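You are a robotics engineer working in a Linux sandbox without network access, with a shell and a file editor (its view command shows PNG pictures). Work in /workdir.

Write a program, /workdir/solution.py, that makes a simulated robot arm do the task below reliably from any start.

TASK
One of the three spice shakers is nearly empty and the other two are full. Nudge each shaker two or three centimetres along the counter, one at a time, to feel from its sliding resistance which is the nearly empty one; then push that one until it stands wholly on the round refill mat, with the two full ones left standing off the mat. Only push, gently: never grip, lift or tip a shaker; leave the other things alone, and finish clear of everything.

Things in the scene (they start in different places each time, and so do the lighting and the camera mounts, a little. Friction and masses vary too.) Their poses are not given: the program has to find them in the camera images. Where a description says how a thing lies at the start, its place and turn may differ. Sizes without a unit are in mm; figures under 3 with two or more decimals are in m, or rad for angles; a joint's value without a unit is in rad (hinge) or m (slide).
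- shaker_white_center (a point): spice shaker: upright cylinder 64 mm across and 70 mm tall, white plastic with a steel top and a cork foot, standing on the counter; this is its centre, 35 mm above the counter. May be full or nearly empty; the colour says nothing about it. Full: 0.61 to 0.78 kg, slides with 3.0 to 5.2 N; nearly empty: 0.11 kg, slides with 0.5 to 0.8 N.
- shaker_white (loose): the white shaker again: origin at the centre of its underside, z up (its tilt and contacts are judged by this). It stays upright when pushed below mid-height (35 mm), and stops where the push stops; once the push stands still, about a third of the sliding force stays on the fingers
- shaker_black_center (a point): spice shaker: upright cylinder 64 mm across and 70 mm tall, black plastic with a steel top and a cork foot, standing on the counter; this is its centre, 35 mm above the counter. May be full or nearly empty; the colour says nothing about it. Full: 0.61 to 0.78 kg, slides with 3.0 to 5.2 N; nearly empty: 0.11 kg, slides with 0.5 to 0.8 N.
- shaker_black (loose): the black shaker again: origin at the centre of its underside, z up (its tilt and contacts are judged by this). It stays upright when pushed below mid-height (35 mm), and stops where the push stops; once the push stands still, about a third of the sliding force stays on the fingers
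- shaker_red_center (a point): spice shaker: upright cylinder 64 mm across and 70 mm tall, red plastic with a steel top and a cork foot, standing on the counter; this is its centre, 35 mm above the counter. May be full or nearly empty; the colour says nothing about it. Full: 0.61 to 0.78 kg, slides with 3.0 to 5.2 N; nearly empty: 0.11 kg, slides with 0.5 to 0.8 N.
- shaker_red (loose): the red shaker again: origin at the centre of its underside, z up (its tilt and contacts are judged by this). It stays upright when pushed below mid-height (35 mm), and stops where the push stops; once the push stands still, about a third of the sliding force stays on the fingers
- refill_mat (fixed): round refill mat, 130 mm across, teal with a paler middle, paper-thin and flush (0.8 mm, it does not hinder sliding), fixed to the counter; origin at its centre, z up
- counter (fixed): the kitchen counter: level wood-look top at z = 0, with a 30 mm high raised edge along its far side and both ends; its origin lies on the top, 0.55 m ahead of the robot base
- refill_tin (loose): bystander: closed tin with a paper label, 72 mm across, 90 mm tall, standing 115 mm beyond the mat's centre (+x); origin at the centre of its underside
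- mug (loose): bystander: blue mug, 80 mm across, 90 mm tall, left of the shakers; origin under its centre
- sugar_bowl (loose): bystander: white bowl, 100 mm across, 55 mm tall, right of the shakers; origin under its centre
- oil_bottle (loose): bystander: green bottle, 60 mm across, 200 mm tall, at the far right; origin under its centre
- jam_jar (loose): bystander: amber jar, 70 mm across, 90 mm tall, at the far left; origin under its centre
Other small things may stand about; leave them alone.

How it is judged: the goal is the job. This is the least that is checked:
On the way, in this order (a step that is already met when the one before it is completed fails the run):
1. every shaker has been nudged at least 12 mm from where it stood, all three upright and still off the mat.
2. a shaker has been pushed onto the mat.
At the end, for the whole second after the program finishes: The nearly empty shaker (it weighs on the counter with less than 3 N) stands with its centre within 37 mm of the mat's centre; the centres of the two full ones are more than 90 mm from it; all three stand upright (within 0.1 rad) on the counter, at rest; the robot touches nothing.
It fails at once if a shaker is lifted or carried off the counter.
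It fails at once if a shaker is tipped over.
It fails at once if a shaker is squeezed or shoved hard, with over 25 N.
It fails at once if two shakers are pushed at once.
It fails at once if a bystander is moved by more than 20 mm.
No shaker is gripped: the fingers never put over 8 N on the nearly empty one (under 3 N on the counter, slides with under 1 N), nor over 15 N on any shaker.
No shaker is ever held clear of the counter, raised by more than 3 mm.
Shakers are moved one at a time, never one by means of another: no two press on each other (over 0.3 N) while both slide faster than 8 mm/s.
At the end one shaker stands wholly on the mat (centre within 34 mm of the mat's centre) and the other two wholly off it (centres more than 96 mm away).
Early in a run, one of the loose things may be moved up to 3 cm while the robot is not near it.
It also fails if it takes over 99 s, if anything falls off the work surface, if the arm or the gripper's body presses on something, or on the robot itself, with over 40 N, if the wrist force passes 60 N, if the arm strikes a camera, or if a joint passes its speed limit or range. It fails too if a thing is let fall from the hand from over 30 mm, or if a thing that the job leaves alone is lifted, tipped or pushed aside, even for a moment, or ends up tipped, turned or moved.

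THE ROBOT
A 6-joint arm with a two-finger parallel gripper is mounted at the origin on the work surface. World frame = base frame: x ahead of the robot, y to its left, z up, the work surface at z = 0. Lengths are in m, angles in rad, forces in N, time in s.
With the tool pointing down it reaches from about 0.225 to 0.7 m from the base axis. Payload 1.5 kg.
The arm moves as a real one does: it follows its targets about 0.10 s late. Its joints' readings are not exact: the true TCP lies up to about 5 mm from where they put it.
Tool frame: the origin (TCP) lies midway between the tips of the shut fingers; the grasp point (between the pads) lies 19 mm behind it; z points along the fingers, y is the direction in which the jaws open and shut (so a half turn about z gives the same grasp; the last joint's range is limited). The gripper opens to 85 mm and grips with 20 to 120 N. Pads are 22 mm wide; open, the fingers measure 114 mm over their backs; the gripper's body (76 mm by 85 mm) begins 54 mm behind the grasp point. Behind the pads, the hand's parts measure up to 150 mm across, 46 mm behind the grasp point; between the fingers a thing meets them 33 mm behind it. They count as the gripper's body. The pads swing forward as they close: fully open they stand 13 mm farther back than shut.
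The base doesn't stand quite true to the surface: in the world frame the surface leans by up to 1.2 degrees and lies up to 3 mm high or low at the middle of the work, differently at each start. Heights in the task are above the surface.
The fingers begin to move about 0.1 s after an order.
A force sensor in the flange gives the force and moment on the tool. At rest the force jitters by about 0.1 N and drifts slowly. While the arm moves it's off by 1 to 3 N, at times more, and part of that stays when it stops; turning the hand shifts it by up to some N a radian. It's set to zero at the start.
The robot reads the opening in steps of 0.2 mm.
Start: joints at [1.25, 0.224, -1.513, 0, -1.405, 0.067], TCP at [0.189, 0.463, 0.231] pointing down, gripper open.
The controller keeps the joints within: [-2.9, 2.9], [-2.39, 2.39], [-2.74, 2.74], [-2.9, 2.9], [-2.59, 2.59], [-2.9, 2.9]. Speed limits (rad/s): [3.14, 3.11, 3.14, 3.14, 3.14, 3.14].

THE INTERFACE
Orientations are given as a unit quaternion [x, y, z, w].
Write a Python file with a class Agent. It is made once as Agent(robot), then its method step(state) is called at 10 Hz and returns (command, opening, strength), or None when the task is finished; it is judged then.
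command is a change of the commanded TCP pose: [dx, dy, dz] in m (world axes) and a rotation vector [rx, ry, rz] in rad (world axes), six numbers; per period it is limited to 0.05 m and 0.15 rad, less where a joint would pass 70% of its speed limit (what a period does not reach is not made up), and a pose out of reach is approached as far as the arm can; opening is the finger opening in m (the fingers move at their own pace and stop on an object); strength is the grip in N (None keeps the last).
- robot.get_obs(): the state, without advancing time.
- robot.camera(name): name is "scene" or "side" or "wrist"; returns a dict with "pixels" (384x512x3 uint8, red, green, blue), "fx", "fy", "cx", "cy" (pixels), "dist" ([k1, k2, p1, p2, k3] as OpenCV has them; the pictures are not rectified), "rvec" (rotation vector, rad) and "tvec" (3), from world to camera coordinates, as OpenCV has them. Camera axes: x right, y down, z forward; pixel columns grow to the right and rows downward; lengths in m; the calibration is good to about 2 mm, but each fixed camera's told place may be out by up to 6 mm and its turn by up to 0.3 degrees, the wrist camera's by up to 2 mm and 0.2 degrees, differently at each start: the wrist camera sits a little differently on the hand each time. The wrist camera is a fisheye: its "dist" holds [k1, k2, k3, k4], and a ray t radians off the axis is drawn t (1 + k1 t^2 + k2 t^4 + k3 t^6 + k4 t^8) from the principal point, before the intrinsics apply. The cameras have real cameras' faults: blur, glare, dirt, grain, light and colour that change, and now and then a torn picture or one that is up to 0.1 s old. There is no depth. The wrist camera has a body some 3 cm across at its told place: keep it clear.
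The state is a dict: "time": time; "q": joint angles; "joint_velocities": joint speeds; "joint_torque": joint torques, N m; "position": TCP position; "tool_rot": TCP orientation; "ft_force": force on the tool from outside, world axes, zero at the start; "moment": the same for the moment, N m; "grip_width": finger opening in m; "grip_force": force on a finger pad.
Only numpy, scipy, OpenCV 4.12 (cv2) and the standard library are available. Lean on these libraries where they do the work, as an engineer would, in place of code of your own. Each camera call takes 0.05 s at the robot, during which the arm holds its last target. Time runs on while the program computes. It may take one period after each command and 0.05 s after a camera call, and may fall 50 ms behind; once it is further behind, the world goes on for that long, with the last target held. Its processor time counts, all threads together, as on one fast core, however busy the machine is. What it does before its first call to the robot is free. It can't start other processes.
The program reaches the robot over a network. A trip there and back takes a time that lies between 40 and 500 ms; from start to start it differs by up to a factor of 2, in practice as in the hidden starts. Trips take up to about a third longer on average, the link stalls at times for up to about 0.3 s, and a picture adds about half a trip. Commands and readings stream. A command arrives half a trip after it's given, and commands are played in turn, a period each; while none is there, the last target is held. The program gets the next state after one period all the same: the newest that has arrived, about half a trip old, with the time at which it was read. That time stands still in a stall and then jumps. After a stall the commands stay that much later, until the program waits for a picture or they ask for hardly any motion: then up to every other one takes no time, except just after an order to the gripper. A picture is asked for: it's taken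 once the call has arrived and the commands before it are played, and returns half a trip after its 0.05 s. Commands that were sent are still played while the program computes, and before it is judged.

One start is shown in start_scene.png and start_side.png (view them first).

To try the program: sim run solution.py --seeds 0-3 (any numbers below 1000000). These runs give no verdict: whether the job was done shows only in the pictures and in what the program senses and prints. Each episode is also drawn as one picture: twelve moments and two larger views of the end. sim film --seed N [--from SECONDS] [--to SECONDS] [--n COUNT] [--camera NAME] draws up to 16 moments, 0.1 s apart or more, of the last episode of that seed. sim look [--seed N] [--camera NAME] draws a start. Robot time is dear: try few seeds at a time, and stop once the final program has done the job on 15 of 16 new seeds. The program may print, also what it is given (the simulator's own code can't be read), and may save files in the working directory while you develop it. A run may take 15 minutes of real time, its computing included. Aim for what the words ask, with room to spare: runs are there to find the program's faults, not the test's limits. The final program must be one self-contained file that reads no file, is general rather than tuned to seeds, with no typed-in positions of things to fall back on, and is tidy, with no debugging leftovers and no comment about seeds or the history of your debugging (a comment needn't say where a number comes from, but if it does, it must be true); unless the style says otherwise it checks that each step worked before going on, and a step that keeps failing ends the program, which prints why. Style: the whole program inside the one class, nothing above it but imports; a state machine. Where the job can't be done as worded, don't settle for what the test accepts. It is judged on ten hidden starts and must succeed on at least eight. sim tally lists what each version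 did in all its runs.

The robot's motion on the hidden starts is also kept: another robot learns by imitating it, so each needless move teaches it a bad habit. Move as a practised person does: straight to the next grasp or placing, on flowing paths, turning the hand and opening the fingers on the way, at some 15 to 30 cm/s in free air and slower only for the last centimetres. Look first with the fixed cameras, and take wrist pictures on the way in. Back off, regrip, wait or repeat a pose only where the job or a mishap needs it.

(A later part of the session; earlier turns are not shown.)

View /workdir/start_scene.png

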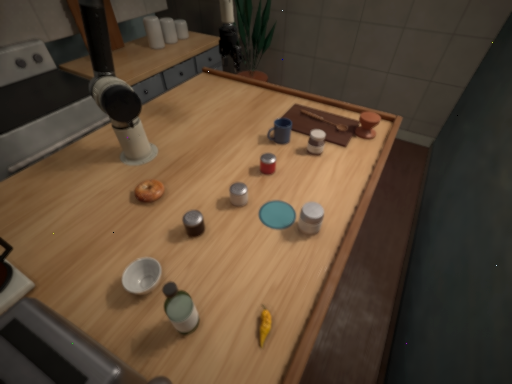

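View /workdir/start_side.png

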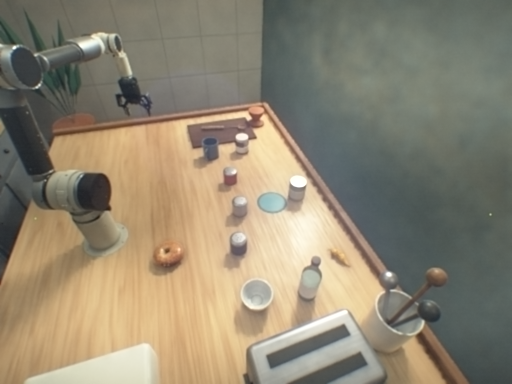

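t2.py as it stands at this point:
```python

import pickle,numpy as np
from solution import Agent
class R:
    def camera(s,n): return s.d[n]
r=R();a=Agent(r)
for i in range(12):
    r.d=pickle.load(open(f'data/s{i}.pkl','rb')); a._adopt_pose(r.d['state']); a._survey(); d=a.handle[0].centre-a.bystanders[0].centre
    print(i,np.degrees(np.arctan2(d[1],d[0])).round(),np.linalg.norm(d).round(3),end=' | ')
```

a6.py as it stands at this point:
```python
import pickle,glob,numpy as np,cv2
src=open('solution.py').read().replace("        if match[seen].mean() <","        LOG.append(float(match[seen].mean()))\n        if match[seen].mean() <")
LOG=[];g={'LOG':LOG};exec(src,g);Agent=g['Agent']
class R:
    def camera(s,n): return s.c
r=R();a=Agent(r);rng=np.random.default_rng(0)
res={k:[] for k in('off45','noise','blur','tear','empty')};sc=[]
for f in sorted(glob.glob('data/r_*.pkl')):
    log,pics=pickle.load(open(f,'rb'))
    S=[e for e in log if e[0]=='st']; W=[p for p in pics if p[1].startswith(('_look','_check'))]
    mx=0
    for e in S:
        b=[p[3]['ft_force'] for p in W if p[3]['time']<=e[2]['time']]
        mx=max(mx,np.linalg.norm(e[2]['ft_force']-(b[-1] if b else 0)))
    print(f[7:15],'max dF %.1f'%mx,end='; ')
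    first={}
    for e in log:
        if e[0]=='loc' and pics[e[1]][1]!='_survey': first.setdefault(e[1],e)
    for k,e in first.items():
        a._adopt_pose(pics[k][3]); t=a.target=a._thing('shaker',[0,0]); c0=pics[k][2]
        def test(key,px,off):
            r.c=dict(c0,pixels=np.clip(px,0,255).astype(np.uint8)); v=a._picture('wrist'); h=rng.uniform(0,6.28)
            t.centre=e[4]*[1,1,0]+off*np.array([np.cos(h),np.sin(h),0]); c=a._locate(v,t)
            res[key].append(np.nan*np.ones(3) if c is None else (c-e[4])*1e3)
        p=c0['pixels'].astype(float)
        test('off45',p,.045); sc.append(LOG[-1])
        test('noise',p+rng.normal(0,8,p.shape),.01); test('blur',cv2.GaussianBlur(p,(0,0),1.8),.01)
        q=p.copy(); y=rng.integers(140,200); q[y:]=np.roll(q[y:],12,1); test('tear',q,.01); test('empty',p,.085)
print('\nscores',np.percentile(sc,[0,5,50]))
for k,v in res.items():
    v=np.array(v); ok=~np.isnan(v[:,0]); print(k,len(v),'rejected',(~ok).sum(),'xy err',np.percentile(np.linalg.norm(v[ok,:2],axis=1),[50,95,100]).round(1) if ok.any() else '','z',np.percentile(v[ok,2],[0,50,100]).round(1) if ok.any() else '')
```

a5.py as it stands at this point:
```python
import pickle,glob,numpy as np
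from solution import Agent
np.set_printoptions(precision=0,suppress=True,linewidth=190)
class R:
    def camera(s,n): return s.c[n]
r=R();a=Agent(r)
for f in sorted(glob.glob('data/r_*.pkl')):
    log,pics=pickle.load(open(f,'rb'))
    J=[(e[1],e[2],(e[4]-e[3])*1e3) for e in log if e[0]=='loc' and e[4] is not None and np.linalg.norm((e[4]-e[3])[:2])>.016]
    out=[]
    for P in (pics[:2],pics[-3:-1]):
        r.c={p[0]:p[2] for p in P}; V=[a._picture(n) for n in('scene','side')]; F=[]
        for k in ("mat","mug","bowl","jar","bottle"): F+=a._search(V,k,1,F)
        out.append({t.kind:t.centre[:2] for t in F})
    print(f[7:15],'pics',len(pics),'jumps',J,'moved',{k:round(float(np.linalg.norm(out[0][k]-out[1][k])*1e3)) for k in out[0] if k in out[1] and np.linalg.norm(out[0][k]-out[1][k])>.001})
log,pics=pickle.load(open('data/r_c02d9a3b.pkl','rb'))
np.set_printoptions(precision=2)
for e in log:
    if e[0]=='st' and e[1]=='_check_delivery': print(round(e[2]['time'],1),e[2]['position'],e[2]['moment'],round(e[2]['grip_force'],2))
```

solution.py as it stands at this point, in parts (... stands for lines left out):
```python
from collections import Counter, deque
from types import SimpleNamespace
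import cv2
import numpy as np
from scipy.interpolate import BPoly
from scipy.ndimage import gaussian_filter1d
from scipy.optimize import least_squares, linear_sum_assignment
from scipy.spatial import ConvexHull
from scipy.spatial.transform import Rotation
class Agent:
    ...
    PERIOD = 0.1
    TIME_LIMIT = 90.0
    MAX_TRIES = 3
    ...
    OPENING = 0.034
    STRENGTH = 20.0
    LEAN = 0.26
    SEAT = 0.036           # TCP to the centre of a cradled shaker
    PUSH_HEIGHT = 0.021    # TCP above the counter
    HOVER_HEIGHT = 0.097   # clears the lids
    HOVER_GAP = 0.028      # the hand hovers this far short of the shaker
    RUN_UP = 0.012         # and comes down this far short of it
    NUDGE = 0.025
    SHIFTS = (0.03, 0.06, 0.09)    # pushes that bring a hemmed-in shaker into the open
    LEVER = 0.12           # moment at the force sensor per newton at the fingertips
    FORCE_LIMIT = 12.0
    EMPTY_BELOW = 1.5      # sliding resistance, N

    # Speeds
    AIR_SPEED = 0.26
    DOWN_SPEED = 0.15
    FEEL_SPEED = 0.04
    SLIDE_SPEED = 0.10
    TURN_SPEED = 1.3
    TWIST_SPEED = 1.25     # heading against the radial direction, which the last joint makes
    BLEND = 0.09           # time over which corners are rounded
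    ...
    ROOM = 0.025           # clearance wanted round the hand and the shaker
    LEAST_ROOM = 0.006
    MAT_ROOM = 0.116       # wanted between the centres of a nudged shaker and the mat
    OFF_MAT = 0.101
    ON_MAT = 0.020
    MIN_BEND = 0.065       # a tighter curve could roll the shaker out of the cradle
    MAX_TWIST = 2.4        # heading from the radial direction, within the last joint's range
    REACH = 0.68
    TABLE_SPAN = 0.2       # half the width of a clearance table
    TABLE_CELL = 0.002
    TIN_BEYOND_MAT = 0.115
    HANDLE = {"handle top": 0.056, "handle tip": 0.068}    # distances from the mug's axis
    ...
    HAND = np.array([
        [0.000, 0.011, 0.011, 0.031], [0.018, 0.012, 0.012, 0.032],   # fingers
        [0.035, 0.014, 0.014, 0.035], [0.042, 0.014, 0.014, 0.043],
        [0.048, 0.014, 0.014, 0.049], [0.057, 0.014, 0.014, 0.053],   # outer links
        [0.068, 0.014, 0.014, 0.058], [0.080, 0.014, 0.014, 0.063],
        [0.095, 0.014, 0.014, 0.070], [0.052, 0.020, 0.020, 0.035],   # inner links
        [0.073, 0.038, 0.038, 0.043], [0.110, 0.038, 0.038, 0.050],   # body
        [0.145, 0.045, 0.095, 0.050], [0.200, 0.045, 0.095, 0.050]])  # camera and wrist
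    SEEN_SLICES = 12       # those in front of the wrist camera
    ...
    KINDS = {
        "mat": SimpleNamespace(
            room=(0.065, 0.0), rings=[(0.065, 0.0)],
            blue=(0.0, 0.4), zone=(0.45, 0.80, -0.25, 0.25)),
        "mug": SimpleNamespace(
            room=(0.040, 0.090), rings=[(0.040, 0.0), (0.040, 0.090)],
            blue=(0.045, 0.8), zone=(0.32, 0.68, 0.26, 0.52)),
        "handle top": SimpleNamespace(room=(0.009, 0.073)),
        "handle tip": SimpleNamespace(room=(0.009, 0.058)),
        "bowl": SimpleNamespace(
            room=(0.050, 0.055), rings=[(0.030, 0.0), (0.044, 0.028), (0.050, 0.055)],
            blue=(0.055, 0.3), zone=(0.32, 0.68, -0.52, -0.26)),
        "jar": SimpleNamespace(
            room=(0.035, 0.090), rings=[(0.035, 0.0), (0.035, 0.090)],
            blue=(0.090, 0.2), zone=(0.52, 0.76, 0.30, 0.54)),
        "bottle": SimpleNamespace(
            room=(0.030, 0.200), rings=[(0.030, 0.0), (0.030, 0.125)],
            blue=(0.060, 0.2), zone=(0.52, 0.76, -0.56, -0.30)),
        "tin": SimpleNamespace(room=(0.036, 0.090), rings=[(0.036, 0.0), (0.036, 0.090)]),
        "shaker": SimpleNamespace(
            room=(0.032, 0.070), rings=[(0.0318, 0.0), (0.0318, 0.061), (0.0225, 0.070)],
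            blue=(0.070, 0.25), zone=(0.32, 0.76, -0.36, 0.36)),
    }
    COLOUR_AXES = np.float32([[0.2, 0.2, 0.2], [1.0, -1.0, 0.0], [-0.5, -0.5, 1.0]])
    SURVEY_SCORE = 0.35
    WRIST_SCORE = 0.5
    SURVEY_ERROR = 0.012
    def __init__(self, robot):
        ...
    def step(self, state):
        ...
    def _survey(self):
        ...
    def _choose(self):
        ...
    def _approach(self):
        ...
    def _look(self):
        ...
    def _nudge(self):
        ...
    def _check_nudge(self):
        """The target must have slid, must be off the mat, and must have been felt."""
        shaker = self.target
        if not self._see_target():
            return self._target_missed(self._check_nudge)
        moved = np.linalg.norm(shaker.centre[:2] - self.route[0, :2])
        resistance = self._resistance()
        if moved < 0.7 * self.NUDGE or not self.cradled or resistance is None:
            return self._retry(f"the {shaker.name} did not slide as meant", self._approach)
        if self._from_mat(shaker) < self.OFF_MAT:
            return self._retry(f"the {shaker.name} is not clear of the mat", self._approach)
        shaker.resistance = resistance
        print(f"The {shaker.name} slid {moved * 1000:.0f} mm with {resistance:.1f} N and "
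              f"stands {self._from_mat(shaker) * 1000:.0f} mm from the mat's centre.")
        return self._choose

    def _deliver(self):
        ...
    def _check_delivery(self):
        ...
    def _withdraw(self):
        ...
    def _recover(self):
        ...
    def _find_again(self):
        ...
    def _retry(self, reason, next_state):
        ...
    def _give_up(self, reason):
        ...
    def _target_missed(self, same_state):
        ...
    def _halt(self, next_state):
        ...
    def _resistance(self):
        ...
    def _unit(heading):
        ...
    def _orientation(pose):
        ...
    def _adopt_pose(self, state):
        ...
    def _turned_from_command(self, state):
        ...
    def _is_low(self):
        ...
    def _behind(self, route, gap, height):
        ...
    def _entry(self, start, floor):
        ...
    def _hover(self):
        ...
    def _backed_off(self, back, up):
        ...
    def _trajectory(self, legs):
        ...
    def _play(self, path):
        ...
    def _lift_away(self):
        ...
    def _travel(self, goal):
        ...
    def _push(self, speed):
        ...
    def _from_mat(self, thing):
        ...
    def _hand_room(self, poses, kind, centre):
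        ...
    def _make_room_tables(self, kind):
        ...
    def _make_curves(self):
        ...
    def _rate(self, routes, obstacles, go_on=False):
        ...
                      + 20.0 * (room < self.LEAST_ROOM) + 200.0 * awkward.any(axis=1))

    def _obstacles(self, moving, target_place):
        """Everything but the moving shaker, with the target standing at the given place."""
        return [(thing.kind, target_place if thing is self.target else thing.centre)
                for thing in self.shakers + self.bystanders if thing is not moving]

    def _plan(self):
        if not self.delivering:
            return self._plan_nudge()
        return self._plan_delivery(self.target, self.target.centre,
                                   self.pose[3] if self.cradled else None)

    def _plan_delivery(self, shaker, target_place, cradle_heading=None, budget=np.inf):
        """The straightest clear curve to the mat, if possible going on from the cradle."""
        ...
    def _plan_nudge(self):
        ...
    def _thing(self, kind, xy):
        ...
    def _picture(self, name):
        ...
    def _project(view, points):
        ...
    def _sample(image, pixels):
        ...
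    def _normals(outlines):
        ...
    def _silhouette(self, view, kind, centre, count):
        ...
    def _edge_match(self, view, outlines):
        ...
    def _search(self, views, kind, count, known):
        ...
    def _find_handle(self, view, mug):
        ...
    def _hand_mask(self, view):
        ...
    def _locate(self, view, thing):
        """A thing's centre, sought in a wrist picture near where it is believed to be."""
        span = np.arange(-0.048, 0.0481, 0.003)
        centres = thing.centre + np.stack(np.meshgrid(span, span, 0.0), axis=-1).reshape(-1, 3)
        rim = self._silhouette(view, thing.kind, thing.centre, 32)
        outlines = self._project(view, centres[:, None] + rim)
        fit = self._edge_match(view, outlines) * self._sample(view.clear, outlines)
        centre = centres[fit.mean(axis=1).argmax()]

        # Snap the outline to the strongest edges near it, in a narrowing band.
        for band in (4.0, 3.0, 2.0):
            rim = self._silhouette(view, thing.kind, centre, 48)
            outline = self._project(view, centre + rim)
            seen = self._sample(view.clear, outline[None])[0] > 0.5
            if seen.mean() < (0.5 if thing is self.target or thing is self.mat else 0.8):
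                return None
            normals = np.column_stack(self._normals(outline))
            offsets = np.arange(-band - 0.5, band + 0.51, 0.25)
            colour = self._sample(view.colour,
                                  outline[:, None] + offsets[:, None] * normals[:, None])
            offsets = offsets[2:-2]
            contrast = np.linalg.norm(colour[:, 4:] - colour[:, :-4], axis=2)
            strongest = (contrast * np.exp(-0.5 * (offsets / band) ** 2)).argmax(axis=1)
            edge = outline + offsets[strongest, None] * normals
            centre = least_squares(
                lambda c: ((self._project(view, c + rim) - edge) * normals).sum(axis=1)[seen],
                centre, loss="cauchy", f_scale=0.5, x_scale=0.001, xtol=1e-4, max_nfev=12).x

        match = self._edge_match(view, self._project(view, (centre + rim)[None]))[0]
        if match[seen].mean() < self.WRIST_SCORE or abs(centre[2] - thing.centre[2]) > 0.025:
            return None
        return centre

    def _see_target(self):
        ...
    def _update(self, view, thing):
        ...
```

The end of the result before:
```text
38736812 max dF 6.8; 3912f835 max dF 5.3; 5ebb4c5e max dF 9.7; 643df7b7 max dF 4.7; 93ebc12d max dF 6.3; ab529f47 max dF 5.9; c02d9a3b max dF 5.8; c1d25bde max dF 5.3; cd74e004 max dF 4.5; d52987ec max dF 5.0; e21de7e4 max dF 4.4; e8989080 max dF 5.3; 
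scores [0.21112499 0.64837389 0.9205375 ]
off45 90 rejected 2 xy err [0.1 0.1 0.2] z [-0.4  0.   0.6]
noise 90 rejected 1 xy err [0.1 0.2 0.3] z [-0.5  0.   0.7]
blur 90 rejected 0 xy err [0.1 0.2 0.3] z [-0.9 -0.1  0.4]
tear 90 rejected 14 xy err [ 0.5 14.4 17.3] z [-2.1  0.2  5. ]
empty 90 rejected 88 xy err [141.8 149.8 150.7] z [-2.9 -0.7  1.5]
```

```bash
cd /workdir; python3 - <<'E'
s=open('solution.py').read()
def rep(a,b):
    global s
    assert s.count(a)==1,a
    s=s.replace(a,b)
rep("FORCE_LIMIT = 12.0","FORCE_LIMIT = 14.0")
rep('''        span = np.arange(-0.048, 0.0481, 0.003)
        centres = thing.centre + np.stack(np.meshgrid(span, span, 0.0), axis=-1).reshape(-1, 3)
''','''        span = np.arange(-0.054, 0.0541, 0.002 if thing is self.target else 0.003)
        shifts = np.stack(np.meshgrid(span, span, 0.0), axis=-1).reshape(-1, 3)
        centres = thing.centre + shifts[np.linalg.norm(shifts, axis=1) <= span[-1]]
''')
rep("if moved < 0.7 * self.NUDGE or not self.cradled or resistance is None:","if moved < 0.7 * self.NUDGE or resistance is None:")
open('solution.py','w').write(s)
E
python3 a6.py | tail -6
cat solution.py hook.txt > dev2.py; cat >> dev2.py <<'E'
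Base2 = Agent
class Agent(Base2):
    def _survey(s):
        n = super()._survey()
        s.shakers[0].centre += [-0.05, -0.06, 0]
        s.shakers[2].centre += [0.02, 0.022, 0]
        return n
E
sim run dev2.py --seeds 12
```

```text
scores [0.22016659 0.65418966 0.92060521]
off45 90 rejected 1 xy err [0.1 0.1 0.2] z [-0.5  0.   0.5]
noise 90 rejected 1 xy err [0.1 0.2 0.2] z [-0.7  0.   0.5]
blur 90 rejected 0 xy err [0.1 0.2 0.3] z [-0.9 -0.2  0.6]
tear 90 rejected 8 xy err [ 0.5 14.4 14.9] z [-2.6  0.4  5.2]
empty 90 rejected 89 xy err [133. 133. 133.] z [1.3 1.3 1.3]
seed 12: ran (23.69 s, 0.22 s of it while the program computed)
  peaks (forces smoothed over 0.04 s; joint_speed as a share of its limit): {'wrist_N': 3.84, 'joint_speed': 0.54}
  printed:
       plan _approach 20>20 room 25
    Trying again: the left shaker is not where expected.
       plan _approach -10>-10 room 25
       plan _look -10>-10 room 25
    The left shaker slid 25 mm with 3.1 N and stands 156 mm from the mat's centre.
       plan _approach 30>30 room 25
       plan _look 30>30 room 25
    The middle shaker slid 25 mm with 2.3 N and stands 260 mm from the mat's centre.
       plan _approach 40>40 room 25
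       plan _look 40>40 room 25
    The right shaker slid 25 mm with 0.3 N and stands 379 mm from the mat's centre.
    The right shaker is the nearly empty one.
       plan _approach 40>65 room 25
    Done: the right shaker stands 2 mm from the mat's centre.
    data/r_9f4b72ea.pkl
seed 12 drawn, picture: /workdir/pics/film_28_12.png
1 run
```

```bash
cd /workdir; cat > a7.py <<'E'
import pickle,glob,numpy as np,cv2
src=open('solution.py').read().replace("        if match[seen].mean() <","        LOG.append(float(match[seen].mean()))\n        if match[seen].mean() <")
LOG=[];g={'LOG':LOG};exec(src,g);Agent=g['Agent']
class R:
    def camera(s,n): return s.c
r=R();a=Agent(r);out=[];E=[];rng=np.random.default_rng(1)
for f in sorted(glob.glob('data/r_*.pkl')):
    log,pics=pickle.load(open(f,'rb')); first={}
    for e in log:
        if e[0]=='loc' and pics[e[1]][1]!='_survey': first.setdefault(e[1],e)
    for k,e in first.items():
        if e[4] is None: continue
        a._adopt_pose(pics[k][3]); t=a.target=a._thing('shaker',[0,0]); r.c=pics[k][2]; v=a._picture('wrist'); t.centre=e[3]; a._locate(v,t)
        out.append((LOG[-1],f[7:15],pics[k][1],cv2.resize(r.c['pixels'][90:260,180:350,::-1],None,fx=2,fy=2)))
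        t.centre=e[4]+np.r_[.1*a._unit(a.pose[3]+rng.uniform(-1,1)),0]; LOG.clear(); a._locate(v,t); E+=LOG
out.sort(key=lambda o:o[0]); print([(round(o[0],2),o[1],o[2]) for o in out[:8]]); print('empty',np.sort(E)[-12:].round(2))
cv2.imwrite('m.png',np.hstack([o[3] for o in out[:5]]))
E
python3 a7.py; cat solution.py
```

View /workdir/m.png

```text
[(0.6, 'ab529f47', '_check_nudge'), (0.62, 'ab529f47', '_check_nudge'), (0.64, 'ab529f47', '_look'), (0.65, 'ab529f47', '_check_nudge'), (0.66, 'ab529f47', '_look'), (0.67, 'ab529f47', '_look'), (0.69, 'ab529f47', '_look'), (0.72, 'ab529f47', '_check_delivery')]
empty [0.39 0.4  0.4  0.41 0.43 0.45 0.46 0.48 0.48 0.49 0.52 0.93]
from collections import Counter, deque
from types import SimpleNamespace

import cv2
import numpy as np
from scipy.interpolate import BPoly
from scipy.ndimage import gaussian_filter1d
from scipy.optimize import least_squares, linear_sum_assignment
from scipy.spatial import ConvexHull
from scipy.spatial.transform import Rotation


class Agent:
    """Nudges three shakers, feels which is nearly empty and pushes that one onto the mat.

    The fingers stay half open and lean forward, so that their two tips cradle a shaker low
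    on its wall. A pose is [x, y, z, heading, lean]; the hand pushes along its heading.

    A state is a method that may queue a motion and returns the next state, which runs
    once that motion has been played:

        survey -> choose -> approach -> look -> nudge -> check_nudge -> choose
                  choose -> [approach -> look] -> deliver -> check_delivery -> withdraw
    """

    PERIOD = 0.1
    TIME_LIMIT = 90.0
    MAX_TRIES = 3

    # Pushing
    OPENING = 0.034
    STRENGTH = 20.0
    LEAN = 0.26
    SEAT = 0.036           # TCP to the centre of a cradled shaker
    PUSH_HEIGHT = 0.021    # TCP above the counter
    HOVER_HEIGHT = 0.097   # clears the lids
    HOVER_GAP = 0.028      # the hand hovers this far short of the shaker
    RUN_UP = 0.012         # and comes down this far short of it
    NUDGE = 0.025
    SHIFTS = (0.03, 0.06, 0.09)    # pushes that bring a hemmed-in shaker into the open
    LEVER = 0.12           # moment at the force sensor per newton at the fingertips
    FORCE_LIMIT = 14.0
    EMPTY_BELOW = 1.5      # sliding resistance, N

    # Speeds
    AIR_SPEED = 0.26
    DOWN_SPEED = 0.15
    FEEL_SPEED = 0.04
    SLIDE_SPEED = 0.10
    TURN_SPEED = 1.3
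    TWIST_SPEED = 1.25     # heading against the radial direction, which the last joint makes
    BLEND = 0.09           # time over which corners are rounded

    # Planning
    ROOM = 0.025           # clearance wanted round the hand and the shaker
    LEAST_ROOM = 0.006
    MAT_ROOM = 0.116       # wanted between the centres of a nudged shaker and the mat
    OFF_MAT = 0.101
    ON_MAT = 0.020
    MIN_BEND = 0.065       # a tighter curve could roll the shaker out of the cradle
    MAX_TWIST = 2.4        # heading from the radial direction, within the last joint's range
    REACH = 0.68
    TABLE_SPAN = 0.2       # half the width of a clearance table
    TABLE_CELL = 0.002
    TIN_BEYOND_MAT = 0.115
    HANDLE = {"handle top": 0.056, "handle tip": 0.068}    # distances from the mug's axis

    # Slices through the half-open hand: distance behind the TCP, extent to the rear,
    # extent to the front (the wrist camera's side) and half width.
    HAND = np.array([
        [0.000, 0.011, 0.011, 0.031], [0.018, 0.012, 0.012, 0.032],   # fingers
        [0.035, 0.014, 0.014, 0.035], [0.042, 0.014, 0.014, 0.043],
        [0.048, 0.014, 0.014, 0.049], [0.057, 0.014, 0.014, 0.053],   # outer links
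        [0.068, 0.014, 0.014, 0.058], [0.080, 0.014, 0.014, 0.063],
        [0.095, 0.014, 0.014, 0.070], [0.052, 0.020, 0.020, 0.035],   # inner links
        [0.073, 0.038, 0.038, 0.043], [0.110, 0.038, 0.038, 0.050],   # body
        [0.145, 0.045, 0.095, 0.050], [0.200, 0.045, 0.095, 0.050]])  # camera and wrist
    SEEN_SLICES = 12       # those in front of the wrist camera

    # Per kind: the room it takes as (radius, height); its outline as (radius, height) rings;
    # a height on its axis and how much bluer than the counter it looks there; and the part
    # of the counter (x from, x to, y from, y to) that is searched for it.
    KINDS = {
        "mat": SimpleNamespace(
            room=(0.065, 0.0), rings=[(0.065, 0.0)],
            blue=(0.0, 0.4), zone=(0.45, 0.80, -0.25, 0.25)),
        "mug": SimpleNamespace(
            room=(0.040, 0.090), rings=[(0.040, 0.0), (0.040, 0.090)],
            blue=(0.045, 0.8), zone=(0.32, 0.68, 0.26, 0.52)),
        "handle top": SimpleNamespace(room=(0.009, 0.073)),
        "handle tip": SimpleNamespace(room=(0.009, 0.058)),
        "bowl": SimpleNamespace(
            room=(0.050, 0.055), rings=[(0.030, 0.0), (0.044, 0.028), (0.050, 0.055)],
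            blue=(0.055, 0.3), zone=(0.32, 0.68, -0.52, -0.26)),
        "jar": SimpleNamespace(
            room=(0.035, 0.090), rings=[(0.035, 0.0), (0.035, 0.090)],
            blue=(0.090, 0.2), zone=(0.52, 0.76, 0.30, 0.54)),
        "bottle": SimpleNamespace(
            room=(0.030, 0.200), rings=[(0.030, 0.0), (0.030, 0.125)],
            blue=(0.060, 0.2), zone=(0.52, 0.76, -0.56, -0.30)),
        "tin": SimpleNamespace(room=(0.036, 0.090), rings=[(0.036, 0.0), (0.036, 0.090)]),
        "shaker": SimpleNamespace(
            room=(0.032, 0.070), rings=[(0.0318, 0.0), (0.0318, 0.061), (0.0225, 0.070)],
            blue=(0.070, 0.25), zone=(0.32, 0.76, -0.36, 0.36)),
    }
    COLOUR_AXES = np.float32([[0.2, 0.2, 0.2], [1.0, -1.0, 0.0], [-0.5, -0.5, 1.0]])
    SURVEY_SCORE = 0.35
    WRIST_SCORE = 0.5
    SURVEY_ERROR = 0.012

    def __init__(self, robot):
        cv2.setNumThreads(1)
        self.robot = robot
        self.state = self._survey
        self.queue = deque()
        self.pose = None       # as commanded
        self.rotation = None
        self.rest_force = np.zeros(3)
        self.readings = {}
        self.tries = Counter()
        self.mat = None
        self.handle = []
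        self.bystanders = []
        self.shakers = []
        self.target = None
        self.delivering = False
        self.nudge_lengths = (self.NUDGE,)
        self.cradled = False
        self.route = None      # rows of [x, y, heading] for the target's centre
        self.curves = self._make_curves()
        self.room_tables = {kind: self._make_room_tables(kind) for kind in self.KINDS}

    def step(self, state):
        if self.pose is None:
            self._adopt_pose(state)
        self.readings[state["time"]] = state
        if self.state not in (None, self._find_again):    # not while backing away
            if state["time"] > self.TIME_LIMIT:
                self._halt(self._give_up("out of time"))
            elif np.linalg.norm(state["ft_force"] - self.rest_force) > self.FORCE_LIMIT:
                self._halt(self._retry("the hand met something hard", self._recover))
        while not self.queue:
            if self.state is None:
                return None
            self.state = self.state()
        pose = self.queue.popleft()
        rotation = self._orientation(pose)
        command = np.r_[pose[:3] - self.pose[:3], (rotation * self.rotation.inv()).as_rotvec()]
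        self.pose, self.rotation = pose, rotation
        return command, self.OPENING, self.STRENGTH

    # ------------------------------------------------------------------ states

    def _survey(self):
        """Finds everything in the two fixed cameras, and the mug's handle in the wrist's."""
        views = [self._picture("scene"), self._picture("side")]
        found = []
        for kind in ("mat", "mug", "bowl", "jar", "bottle"):
            found += self._search(views, kind, 1, found)
            if not found:
                return self._retry("the mat is not in sight", self._survey)
        self.mat = found[0]
        tin = self._thing("tin", self.mat.centre[:2] + [self.TIN_BEYOND_MAT, 0.0])
        self.bystanders = found[1:] + [tin]
        self.shakers = self._search(views, "shaker", 3, found + [tin])
        if len(self.shakers) < 3:
            return self._retry("three shakers are not in sight", self._survey)
        for mug in (thing for thing in found if thing.kind == "mug"):
            view = self._picture("wrist")
            self._update(view, mug)
            self.handle = self._find_handle(view, mug)
            self.bystanders += self.handle
        self.shakers.sort(key=lambda shaker: -shaker.centre[1])
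        for shaker, place in zip(self.shakers, ("left", "middle", "right")):
            shaker.name = f"{place} shaker"
        return self._choose

    def _choose(self):
        """Picks the next shaker to nudge or, when all are felt, the one to deliver."""
        unfelt = [shaker for shaker in self.shakers if shaker.resistance is None]
        if unfelt:
            self.cradled &= unfelt[0] is self.target
            self.target = unfelt[0]
            return self._approach
        lightest, second, _ = sorted(self.shakers, key=lambda shaker: shaker.resistance)
        if lightest.resistance > min(self.EMPTY_BELOW, 0.5 * second.resistance):
            lightest.resistance = second.resistance = None
            return self._retry("no shaker feels clearly the lightest", self._choose)
        print(f"The {lightest.name} is the nearly empty one.")
        self.cradled &= lightest is self.target
        self.target, self.delivering = lightest, True
        return self._approach

    def _approach(self):
        """Flies to just behind and above the target, unless the push can simply go on."""
        plan = self._plan()
        self.route = plan.route
        if self.delivering and plan.room < self.LEAST_ROOM:
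            self.delivering, self.nudge_lengths = False, self.SHIFTS
            self.target.resistance = None
            return self._retry("no clear way to the mat from where it stands", self._approach)
        if plan.go_on:
            return self._deliver
        self._travel(self._hover())
        return self._look

    def _look(self):
        """Measures the target from above and settles the route."""
        if not self._see_target():
            return self._target_missed(self._look)
        plan = self._plan()
        self.route = plan.route
        if plan.room < self.LEAST_ROOM:
            return self._retry(f"no room to push the {self.target.name}", self._approach)
        shift = self._hover() - self.pose
        if np.linalg.norm(shift[:2]) > 0.05 or abs(shift[3]) > 0.6:
            return self._retry(f"the way to the {self.target.name} keeps changing", self._approach)
        return self._deliver if self.delivering else self._nudge

    def _nudge(self):
        self.readings.clear()
        self._push(self.FEEL_SPEED)
        return self._check_nudge

    def _check_nudge(self):
        """The target must have slid, must be off the mat, and must have been felt."""
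        shaker = self.target
        if not self._see_target():
            return self._target_missed(self._check_nudge)
        moved = np.linalg.norm(shaker.centre[:2] - self.route[0, :2])
        resistance = self._resistance()
        if moved < 0.7 * self.NUDGE or resistance is None:
            return self._retry(f"the {shaker.name} did not slide as meant", self._approach)
        if self._from_mat(shaker) < self.OFF_MAT:
            return self._retry(f"the {shaker.name} is not clear of the mat", self._approach)
        shaker.resistance = resistance
        print(f"The {shaker.name} slid {moved * 1000:.0f} mm with {resistance:.1f} N and "
              f"stands {self._from_mat(shaker) * 1000:.0f} mm from the mat's centre.")
        return self._choose

    def _deliver(self):
        self._push(self.SLIDE_SPEED)
        return self._check_delivery

    def _check_delivery(self):
        if not self._see_target():
            return self._target_missed(self._check_delivery)
        if self._from_mat(self.target) > self.ON_MAT:
            return self._retry("the shaker is not well on the mat", self._approach)
        if any(self._from_mat(shaker) < self.OFF_MAT - 0.005
               for shaker in self.shakers if shaker is not self.target):
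            return self._give_up("a full shaker is not clear of the mat")
        print(f"Done: the {self.target.name} stands "
              f"{self._from_mat(self.target) * 1000:.0f} mm from the mat's centre.")
        return self._withdraw

    def _withdraw(self):
        if self._is_low():
            self._lift_away()
        return None

    def _recover(self):
        """Backs away from an unexpected contact."""
        self._lift_away()
        return self._find_again

    def _find_again(self):
        """Searches the fixed cameras for the target and for shakers not yet seen closely."""
        self.cradled = False
        if self._is_low():
            self._lift_away()
            return self._find_again
        lost = [shaker for shaker in self.shakers
                if shaker is self.target or shaker.error >= self.SURVEY_ERROR]
        known = self.bystanders + [shaker for shaker in self.shakers
                                   if not any(shaker is other for other in lost)]
        views = [self._picture("scene"), self._picture("side")]
        found = self._search(views, "shaker", len(lost),
                             known if self.delivering else known + [self.mat])
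        if len(found) < len(lost):
            return self._retry("a shaker is not in sight", self._find_again)
        distance = [[np.linalg.norm(a.centre - b.centre) for b in found] for a in lost]
        for i, j in zip(*linear_sum_assignment(distance)):
            lost[i].centre, lost[i].error = found[j].centre, found[j].error
        return self._approach

    # ---------------------------------------------------------------- mishaps

    def _retry(self, reason, next_state):
        self.tries[reason] += 1
        if self.tries[reason] > self.MAX_TRIES:
            return self._give_up(reason)
        print(f"Trying again: {reason}.")
        return next_state

    def _give_up(self, reason):
        print(f"Giving up: {reason}.")
        return self._withdraw

    def _target_missed(self, same_state):
        """A bad picture is taken again; after three in a row the target counts as lost."""
        if self.target.misses < self.MAX_TRIES:
            return same_state
        self.target.misses = 0
        return self._retry(f"the {self.target.name} is not where expected", self._find_again)

    def _halt(self, next_state):
        self.queue.clear()
        self.state = next_state

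    # ------------------------------------------------------------------ touch

    def _resistance(self):
        """Force that the nudge took, from the rise in moment between run-up and sliding.

        The moment is used because the arm's motion disturbs it far less than the force.
        """
        heading = self.route[0, 2]
        ahead, across = self._unit(heading), self._unit(heading + np.pi / 2)
        touch = self.route[0, :2] - self.SEAT * ahead
        free, sliding = [], []
        for reading in self.readings.values():
            advance = (reading["position"][:2] - touch) @ ahead
            moment = reading["moment"][:2] @ across
            if advance > 0.006:
                sliding.append(moment)
< truncated lines 329-518 >
...sible going on from the cradle."""
        start = complex(*(target_place if shaker is self.target else shaker.centre)[:2])
        span = complex(*self.mat.centre[:2]) - start
        obstacles = self._obstacles(shaker, target_place)
        curves = self.curves
        first = curves.headings[:, 0] + np.angle(span)
        go_on = np.zeros(len(first), bool)
        cost = 5.0 * abs(span) * (curves.length - 1.0) + 0.7 * curves.turning
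        if cradle_heading is not None:
            go_on = np.abs(first - cradle_heading) < np.radians(5.5)
            cost += 1.5 * ~go_on
        if self.delivering:
            cost += 0.3 * np.abs(first - self.pose[3])
        usable = np.flatnonzero(curves.bend * abs(span) > self.MIN_BEND)
        usable = usable[np.argsort(cost[usable])]

        plan = SimpleNamespace(cost=budget)
        for batch in np.split(usable, [40, 200, 600]):
            if len(batch) == 0 or cost[batch[0]] >= plan.cost:
                break
            xy = start + span * curves.xy[batch]
            routes = np.dstack([xy.real, xy.imag, curves.headings[batch] + np.angle(span)])
            room, risk = self._rate(routes, obstacles, go_on[batch])
            total = cost[batch] + risk
            best = total.argmin()
            if total[best] < plan.cost:
                plan = SimpleNamespace(cost=total[best], route=routes[best], room=room[best],
                                       go_on=go_on[batch[best]])
        return plan

    def _plan_nudge(self):
        """A short straight push that ends off the mat and leaves the best way onto it."""
        start, mat = self.target.centre[:2], self.mat.centre[:2]
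        headings, lengths = (grid.ravel() for grid in np.meshgrid(
            np.r_[self.pose[3], np.radians(np.arange(-170, 171, 10))], self.nudge_lengths))
        slid = np.linspace(0.0, lengths, 7, axis=1)
        xy = start + slid[..., None] * self._unit(headings)[:, None]
        routes = np.dstack([xy, np.broadcast_to(headings[:, None], slid.shape)])
        room, cost = self._rate(routes, self._obstacles(self.target, start))
        cost += 100.0 * (room < self.LEAST_ROOM)
        cost += 400.0 * np.maximum(self.MAT_ROOM - np.linalg.norm(xy[:, -1] - mat, axis=1), 0.0)
        cost += 0.3 * (headings - np.arctan2(*(mat - start)[::-1])) ** 2
        cost += 0.15 * (headings - self.pose[3]) ** 2 + 10.0 * lengths
        if self.state == self._look:
            cost += 0.5 * (headings != self.pose[3])

        felt = [shaker for shaker in self.shakers if shaker.resistance is not None]
        suspects = ([shaker for shaker in felt if shaker.resistance < self.EMPTY_BELOW]
                    or [shaker for shaker in self.shakers if shaker.resistance is None])
        plan = SimpleNamespace(cost=np.inf)
        for i in np.argsort(cost):
            total = cost[i]
            for shaker in suspects:
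                goes_on = shaker is self.target and len(felt) == 2
                total += self._plan_delivery(
                    shaker, xy[i, -1], headings[i] if goes_on else None,
                    min((plan.cost - total) * len(suspects), 60.0)).cost / len(suspects)
                if total >= plan.cost - 1e-9:
                    break
            else:
                plan = SimpleNamespace(cost=total, route=routes[i], room=room[i], go_on=False)
        return plan

    # ----------------------------------------------------------------- vision

    def _thing(self, kind, xy):
        return SimpleNamespace(kind=kind, name=kind, centre=np.r_[xy, 0.0],
                               error=self.SURVEY_ERROR, resistance=None, misses=0)

    def _picture(self, name):
        """A picture's geometry, its colours and the direction of its edges."""
        shot = self.robot.camera(name)
        view = SimpleNamespace(fisheye=name == "wrist", dist=np.asarray(shot["dist"], float))
        view.matrix = np.array([[shot["fx"], 0.0, shot["cx"]],
                                [0.0, shot["fy"], shot["cy"]], [0.0, 0.0, 1.0]])
        turn = Rotation.from_rotvec(np.ravel(shot["rvec"])).as_matrix()
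        view.frame = np.c_[turn, np.ravel(shot["tvec"])]
        view.place = -turn.T @ view.frame[:, 3]
        pixels = shot["pixels"]
        if not view.fisheye:
            pixels = cv2.undistort(pixels, view.matrix, view.dist)
        pixels = cv2.GaussianBlur(pixels.astype(np.float32), (0, 0), 0.8)
        view.colour = cv2.transform(pixels, self.COLOUR_AXES)
        view.tint = cv2.transform(np.log(pixels + 20.0), self.COLOUR_AXES)
        gx = cv2.Sobel(view.tint, -1, 1, 0, scale=1 / 8)
        gy = cv2.Sobel(view.tint, -1, 0, 1, scale=1 / 8)
        xx, yy, xy = (cv2.transform(a * b, np.ones((1, 3)))
                      for a, b in ((gx, gx), (gy, gy), (gx, gy)))
        strength = xx + yy + max(4.0 * float(np.median((xx + yy)[::3, ::3])), 0.015 ** 2)
        view.edges = np.dstack([(xx - yy) / strength, 2.0 * xy / strength])
        if view.fisheye:
            view.clear = self._hand_mask(view)
        return view

    @staticmethod
    def _project(view, points):
        local = cv2.transform(points.reshape(1, -1, 3), view.frame)
        rays = local[..., :2] / np.maximum(local[..., 2:], 1e-3)
        if view.fisheye:
            pixels = cv2.fisheye.distortPoints(rays, view.matrix, view.dist)
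        else:
            pixels = cv2.transform(rays, view.matrix[:2])
        return pixels.reshape(*points.shape[:-1], 2)

    @staticmethod
    def _sample(image, pixels):
        return cv2.remap(image, pixels.astype(np.float32), None, cv2.INTER_LINEAR)

    @staticmethod
    def _normals(outlines):
        """The x and the y components of the unit normals of closed outlines."""
        dx, dy = (np.roll(c, -1, axis=-1) - np.roll(c, 1, axis=-1)
                  for c in np.moveaxis(outlines.astype(np.float32), -1, 0))
        length = np.sqrt(dx * dx + dy * dy) + 1e-9
        return dy / length, -dx / length

    def _silhouette(self, view, kind, centre, count):
        """Points on a thing's silhouette, evenly spaced in the picture, from its centre."""
        circle = self._unit(np.linspace(0.0, 2 * np.pi, 60, endpoint=False))
        points = np.vstack([np.c_[radius * circle, np.full(len(circle), height)]
                            for radius, height in self.KINDS[kind].rings])
        rays = points + centre - view.place
        corners = ConvexHull(rays[:, :2] / np.maximum(-rays[:, 2:], 1e-3)).vertices
        rim = points[np.r_[corners, corners[0]]]
        steps = np.linalg.norm(np.diff(self._project(view, rim + centre), axis=0), axis=1)
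        length = np.r_[0.0, np.cumsum(steps)]
        marks = np.linspace(0.0, length[-1], count, endpoint=False)
        return np.column_stack([np.interp(marks, length, column) for column in rim.T])

    def _edge_match(self, view, outlines):
        """Per outline point: 1 on an edge that runs along the outline, -1 on one across it."""
        nx, ny = self._normals(outlines)
        edges = self._sample(view.edges, outlines)
        return edges[..., 0] * (nx * nx - ny * ny) + edges[..., 1] * 2.0 * nx * ny

    def _search(self, views, kind, count, known):
        """Up to `count` things of a kind, where outline and colour fit the fixed views best."""
        x0, x1, y0, y1 = self.KINDS[kind].zone
        height, blue = self.KINDS[kind].blue
        x, y = np.meshgrid(np.arange(x0, x1, 0.006), np.arange(y0, y1, 0.006))
        centres = np.column_stack([x.ravel(), y.ravel(), np.zeros(x.size)])
        middle = centres.mean(axis=0)
        score = np.zeros(x.size)
        for view in views:
            # The silhouette seen in the middle of the zone, turned to face the camera.
            rim = self._silhouette(view, kind, middle, 28)
            sight = (x + 1j * y).ravel() - complex(*view.place[:2])
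            facing = np.exp(1j * np.angle(sight / sight.mean()))
            flat = facing[:, None] * (rim[:, 0] + 1j * rim[:, 1])
            rims = np.dstack([flat.real, flat.imag, np.broadcast_to(rim[:, 2], flat.shape)])
            fit = self._edge_match(view, self._project(view, centres[:, None] + rims)).mean(axis=1)
            probes = self._project(view, centres[:, None] + [0.0, 0.0, height])
            tint = self._sample(cv2.blur(view.tint[..., 2], (5, 5)), probes)[:, 0]
            fit += 0.25 * np.clip((tint - np.median(tint)) / blue, 0.0, 1.0)
            # The neighbours count too, as the cameras' told places are a little out.
            near = cv2.dilate(fit.reshape(x.shape), np.ones((3, 3))).ravel()
            score += (0.75 * near + 0.25 * fit) / len(views)

        found = []
        while len(found) < count:
            for thing in known + found:
                apart = self.KINDS[thing.kind].room[0] + (0.0 if thing.kind == "mat" else 0.02)
                score[np.linalg.norm(centres[:, :2] - thing.centre[:2], axis=1) < apart] = 0.0
            if score.max() < self.SURVEY_SCORE:
                break
            found.append(self._thing(kind, centres[score.argmax(), :2]))
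        return found

    def _find_handle(self, view, mug):
        """The parts of the handle, where a wrist picture shows blue beside the mug's outline.

        Only the side that faces the robot and the shakers can be in the hand's way.
        """
        directions = self._unit(np.radians(np.arange(-210, -59, 5)))
        arc = np.linspace(-1.0, 1.0, 7)
        out, up = 0.044 + 0.024 * np.cos(arc), 0.046 + 0.026 * np.sin(arc)
        loops = self._project(view, mug.centre + np.dstack(
            [directions[:, None] * out[:, None], np.broadcast_to(up, (len(directions), len(arc)))]))
        body = self._project(view, mug.centre + self._silhouette(view, "mug", mug.centre, 32))
        body += 1.5 * np.sign(body - body.mean(axis=0))
        outside = cv2.fillConvexPoly(view.clear.copy(),
                                     cv2.convexHull(np.rint(body).astype(np.int32)), 0.0)
        tint = self._sample(view.tint, loops)[..., 2]
        excess = tint - np.percentile(tint, 20)
        evidence = self._sample(outside, loops) * (np.minimum(excess / excess.max(), 0.6) - 0.2)
        direction = directions[gaussian_filter1d(evidence.mean(axis=1), 1.0).argmax()]
        parts = [self._thing(kind, distance * direction) for kind, distance in self.HANDLE.items()]
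        for part in parts:
            part.centre += mug.centre
        return parts

    def _hand_mask(self, view):
        """1 where the wrist picture is not hidden by the hand."""
        corners = np.array([[[along, side * half_width, -back]
                             for along in (-rear, front) for side in (-1, 1)]
                            for back, rear, front, half_width in self.HAND[:self.SEEN_SLICES]])
        pixels = self._project(view, self.pose[:3] + corners @ self.rotation.as_matrix().T)
        mask = np.ones(view.edges.shape[:2], np.float32)
        for pair in np.concatenate([pixels[:-1], pixels[1:]], axis=1):
            cv2.fillConvexPoly(mask, cv2.convexHull(pair.astype(np.int32)), 0.0)
        return mask

    def _locate(self, view, thing):
        """A thing's centre, sought in a wrist picture near where it is believed to be."""
        span = np.arange(-0.054, 0.0541, 0.002 if thing is self.target else 0.003)
        shifts = np.stack(np.meshgrid(span, span, 0.0), axis=-1).reshape(-1, 3)
        centres = thing.centre + shifts[np.linalg.norm(shifts, axis=1) <= span[-1]]
        rim = self._silhouette(view, thing.kind, thing.centre, 32)
        outlines = self._project(view, centres[:, None] + rim)
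        fit = self._edge_match(view, outlines) * self._sample(view.clear, outlines)
        centre = centres[fit.mean(axis=1).argmax()]

        # Snap the outline to the strongest edges near it, in a narrowing band.
        for band in (4.0, 3.0, 2.0):
            rim = self._silhouette(view, thing.kind, centre, 48)
            outline = self._project(view, centre + rim)
            seen = self._sample(view.clear, outline[None])[0] > 0.5
            if seen.mean() < (0.5 if thing is self.target or thing is self.mat else 0.8):
                return None
            normals = np.column_stack(self._normals(outline))
            offsets = np.arange(-band - 0.5, band + 0.51, 0.25)
            colour = self._sample(view.colour,
                                  outline[:, None] + offsets[:, None] * normals[:, None])
            offsets = offsets[2:-2]
            contrast = np.linalg.norm(colour[:, 4:] - colour[:, :-4], axis=2)
            strongest = (contrast * np.exp(-0.5 * (offsets / band) ** 2)).argmax(axis=1)
            edge = outline + offsets[strongest, None] * normals
            centre = least_squares(
                lambda c: ((self._project(view, c + rim) - edge) * normals).sum(axis=1)[seen],
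                centre, loss="cauchy", f_scale=0.5, x_scale=0.001, xtol=1e-4, max_nfev=12).x

        match = self._edge_match(view, self._project(view, (centre + rim)[None]))[0]
        if match[seen].mean() < self.WRIST_SCORE or abs(centre[2] - thing.centre[2]) > 0.025:
            return None
        return centre

    def _see_target(self):
        """Updates the things near the hand from a wrist picture; True if the target is seen."""
        view = self._picture("wrist")
        state = self.robot.get_obs()
        self.rest_force = np.array(state["ft_force"])
        fell_short = (np.linalg.norm(state["position"] - self.pose[:3]) > 0.008
                      or self._turned_from_command(state) > 0.08)
        if fell_short and np.abs(state["joint_velocities"]).max() < 0.04:
            self._adopt_pose(state)

        centre = self._locate(view, self.target)
        if centre is None:
            self.target.misses += 1
            return False
        self.target.centre, self.target.error, self.target.misses = centre, 0.002, 0
        seat = self.pose[:2] + self.SEAT * self._unit(self.pose[3])
        self.cradled = self._is_low() and np.linalg.norm(centre[:2] - seat) < 0.008

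        for thing in [self.mat] + self.shakers + self.bystanders:
            near = np.linalg.norm(thing.centre[:2] - view.place[:2]) < (
                0.35 if thing is self.mat else 0.24)
            if near and thing is not self.target and thing.kind not in self.HANDLE:
                self._update(view, thing)
        return True

    def _update(self, view, thing):
        """Takes a thing's place from a wrist picture if that is a better view, or it has moved."""
        centre = self._locate(view, thing)
        if centre is None:
            return
        error = 0.002 + 0.025 * np.linalg.norm(centre[:2] - view.place[:2])
        shift = centre - thing.centre
        moved = thing is not self.mat and np.linalg.norm(shift[:2]) > 1.5 * (error + thing.error)
        if moved or error <= 1.2 * thing.error:
            thing.centre, thing.error = centre, error
            for part in self.handle if thing.kind == "mug" else ():
                part.centre = part.centre + shift
```

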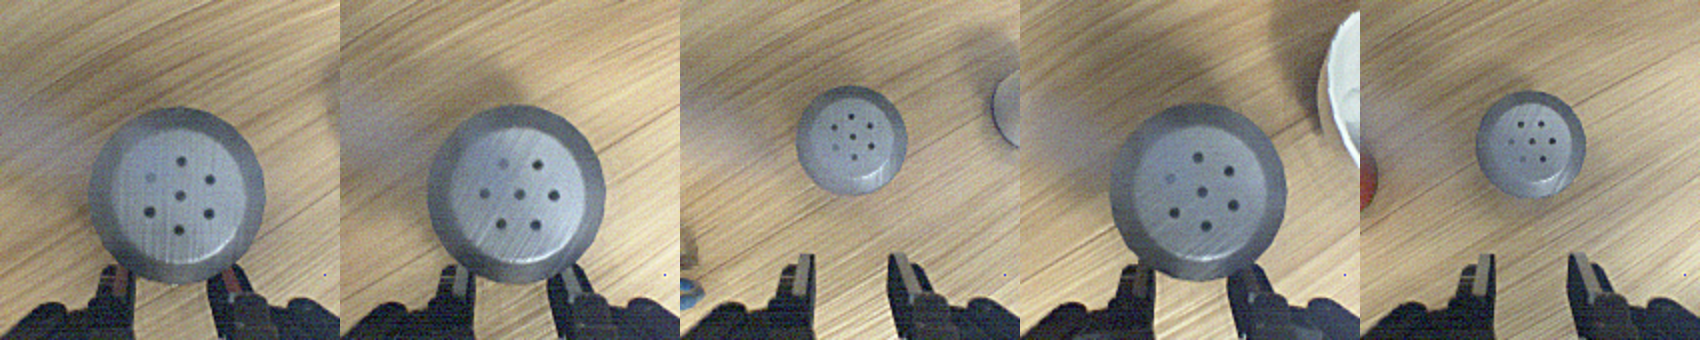

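```bash
cd /workdir; for sg in 1.2 1.6; do sed "s/^LOG=\[\];/src=src.replace('(0, 0), 0.8)','(0, 0), $sg if view.fisheye else 0.8)');LOG=[];/" a7.py > a7_$sg.py; sed "s/^LOG=\[\];/src=src.replace('(0, 0), 0.8)','(0, 0), $sg if view.fisheye else 0.8)');LOG=[];/; s/if e\[0\]=='loc' and/if e[0]=='loc' and e[4] is not None and/" a6.py > a6_$sg.py; (python3 a7_$sg.py > o7_$sg.txt &  python3 a6_$sg.py | tail -6 > o6_$sg.txt; wait) & done; wait; tail o7_*.txt o6_*.txt
```

```text
==> o7_1.2.txt <==
[(0.71, 'ab529f47', '_check_nudge'), (0.75, 'ab529f47', '_check_nudge'), (0.75, 'ab529f47', '_look'), (0.77, 'ab529f47', '_look'), (0.77, 'ab529f47', '_check_nudge'), (0.79, 'ab529f47', '_look'), (0.8, 'ab529f47', '_look'), (0.81, 'ab529f47', '_check_delivery')]
empty [0.44 0.45 0.46 0.47 0.47 0.48 0.51 0.53 0.53 0.53 0.91 0.93]

==> o7_1.6.txt <==
[(0.76, 'ab529f47', '_check_nudge'), (0.79, 'ab529f47', '_look'), (0.79, 'ab529f47', '_check_nudge'), (0.81, 'e8989080', '_check_nudge'), (0.81, 'ab529f47', '_check_nudge'), (0.81, 'ab529f47', '_look'), (0.83, 'ab529f47', '_look'), (0.83, 'ab529f47', '_look')]
empty [0.46 0.48 0.49 0.49 0.51 0.54 0.54 0.54 0.55 0.55 0.92 0.93]

==> o6_1.2.txt <==
scores [0.43326452 0.76448774 0.93504769]
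off45 97 rejected 1 xy err [0.1 0.1 0.2] z [-0.5 -0.   0.5]
noise 97 rejected 0 xy err [0.1 0.2 0.3] z [-0.6  0.   0.5]
blur 97 rejected 0 xy err [0.1 0.2 0.3] z [-1.1 -0.3  0.8]
tear 97 rejected 5 xy err [ 0.6 14.6 14.8] z [-2.1  0.3  8.8]
empty 97 rejected 97 xy err  z 

==> o6_1.6.txt <==
scores [0.46225905 0.79293171 0.93480492]
off45 97 rejected 1 xy err [ 0.1  0.2 12.5] z [-0.8 -0.1  5.8]
noise 97 rejected 0 xy err [0.1 0.2 0.2] z [-0.9 -0.1  0.5]
blur 97 rejected 0 xy err [0.1 0.3 0.5] z [-1.4 -0.4  0.4]
tear 97 rejected 3 xy err [ 0.7 14.6 14.9] z [-7.   0.3  9.7]
empty 97 rejected 96 xy err [140.8 140.8 140.8] z [2.7 2.7 2.7]
```

```bash
cd /workdir; python3 - <<'E'
s=open('solution.py').read()
def rep(a,b):
    global s
    assert s.count(a)==1,a
    s=s.replace(a,b)
rep("pixels.astype(np.float32), (0, 0), 0.8)","pixels.astype(np.float32), (0, 0), 1.2 if view.fisheye else 0.8)")
rep("WRIST_SCORE = 0.5\n","WRIST_SCORE = 0.55\n")
rep('''    SURVEY_SCORE = 0.35
    WRIST_SCORE = 0.55
    SURVEY_ERROR = 0.012
''','''    SURVEY_SCORE = 0.35    # least match accepted in the fixed cameras
    WRIST_SCORE = 0.55     # and in the wrist camera
    SURVEY_ERROR = 0.012   # uncertainty of a place taken from the fixed cameras
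''')
rep('''    COLOUR_AXES =''','''
    # Vision; the colour axes are brightness, red against green, and blue against both
    COLOUR_AXES =''')
rep('''    def _plan(self):
''','''    def _plan(self):
        """The target's next push: its route, clearance, cost, and whether it needs no approach."""
''')
rep('''        plan = SimpleNamespace(cost=budget)
''','''        # Simple curves are tried first; the rest only while they could still cost less.
        plan = SimpleNamespace(cost=budget)
''')
rep('''        felt = [shaker for''','''        # Add what it would then cost to deliver each shaker that may yet be the empty one.
        felt = [shaker for''')
open('solution.py','w').write(s)
E
python3 t2.py; echo; awk 'length>100' solution.py; sim run solution.py --seeds 100-103
```

```text
0 -140.0 0.056 | 1 -135.0 0.056 | 2 -120.0 0.056 | 3 -125.0 0.056 | 4 -130.0 0.056 | 5 -115.0 0.056 | 6 -125.0 0.056 | 7 -115.0 0.056 | 8 -120.0 0.056 | 9 -170.0 0.056 | 10 -120.0 0.056 | 11 -170.0 0.056 | 
seed 100: ran (22.39 s, 0.07 s of it while the program computed)
  peaks (forces smoothed over 0.04 s; joint_speed as a share of its limit): {'wrist_N': 2.23, 'joint_speed': 0.59}
  printed:
    The left shaker slid 24 mm with 0.4 N and stands 187 mm from the mat's centre.
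    The middle shaker slid 23 mm with 3.1 N and stands 116 mm from the mat's centre.
    The right shaker slid 24 mm with 2.6 N and stands 215 mm from the mat's centre.
    The left shaker is the nearly empty one.
    Done: the left shaker stands 1 mm from the mat's centre.
seed 101: ran (19.42 s)
  peaks (forces smoothed over 0.04 s; joint_speed as a share of its limit): {'wrist_N': 4.99, 'joint_speed': 0.57}
  printed:
    The left shaker slid 22 mm with 3.2 N and stands 202 mm from the mat's centre.
    The middle shaker slid 23 mm with 3.2 N and stands 118 mm from the mat's centre.
    The right shaker slid 23 mm with 0.6 N and stands 221 mm from the mat's centre.
    The right shaker is the nearly empty one.
    Done: the right shaker stands 2 mm from the mat's centre.
seed 102: ran (19.37 s, 0.12 s of it while the program computed)
  peaks (forces smoothed over 0.04 s; joint_speed as a share of its limit): {'wrist_N': 2.53, 'joint_speed': 0.5}
  printed:
    The left shaker slid 26 mm with 2.8 N and stands 141 mm from the mat's centre.
    The middle shaker slid 26 mm with 2.5 N and stands 131 mm from the mat's centre.
    The right shaker slid 25 mm with 0.4 N and stands 252 mm from the mat's centre.
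    The right shaker is the nearly empty one.
    Done: the right shaker stands 1 mm from the mat's centre.
seed 103: ran (20.24 s, 0.07 s of it while the program computed)
  peaks (forces smoothed over 0.04 s; joint_speed as a share of its limit): {'wrist_N': 2.51, 'joint_speed': 0.61}
  printed:
    The left shaker slid 24 mm with 2.6 N and stands 299 mm from the mat's centre.
    The middle shaker slid 23 mm with 2.6 N and stands 253 mm from the mat's centre.
    The right shaker slid 24 mm with 0.6 N and stands 349 mm from the mat's centre.
    The right shaker is the nearly empty one.
    Done: the right shaker stands 4 mm from the mat's centre.
seed 100 drawn, picture: /workdir/pics/film_32_100.png
seed 101 drawn, picture: /workdir/pics/film_32_101.png
seed 102 drawn, picture: /workdir/pics/film_32_102.png
seed 103 drawn, picture: /workdir/pics/film_32_103.png
4 run
```

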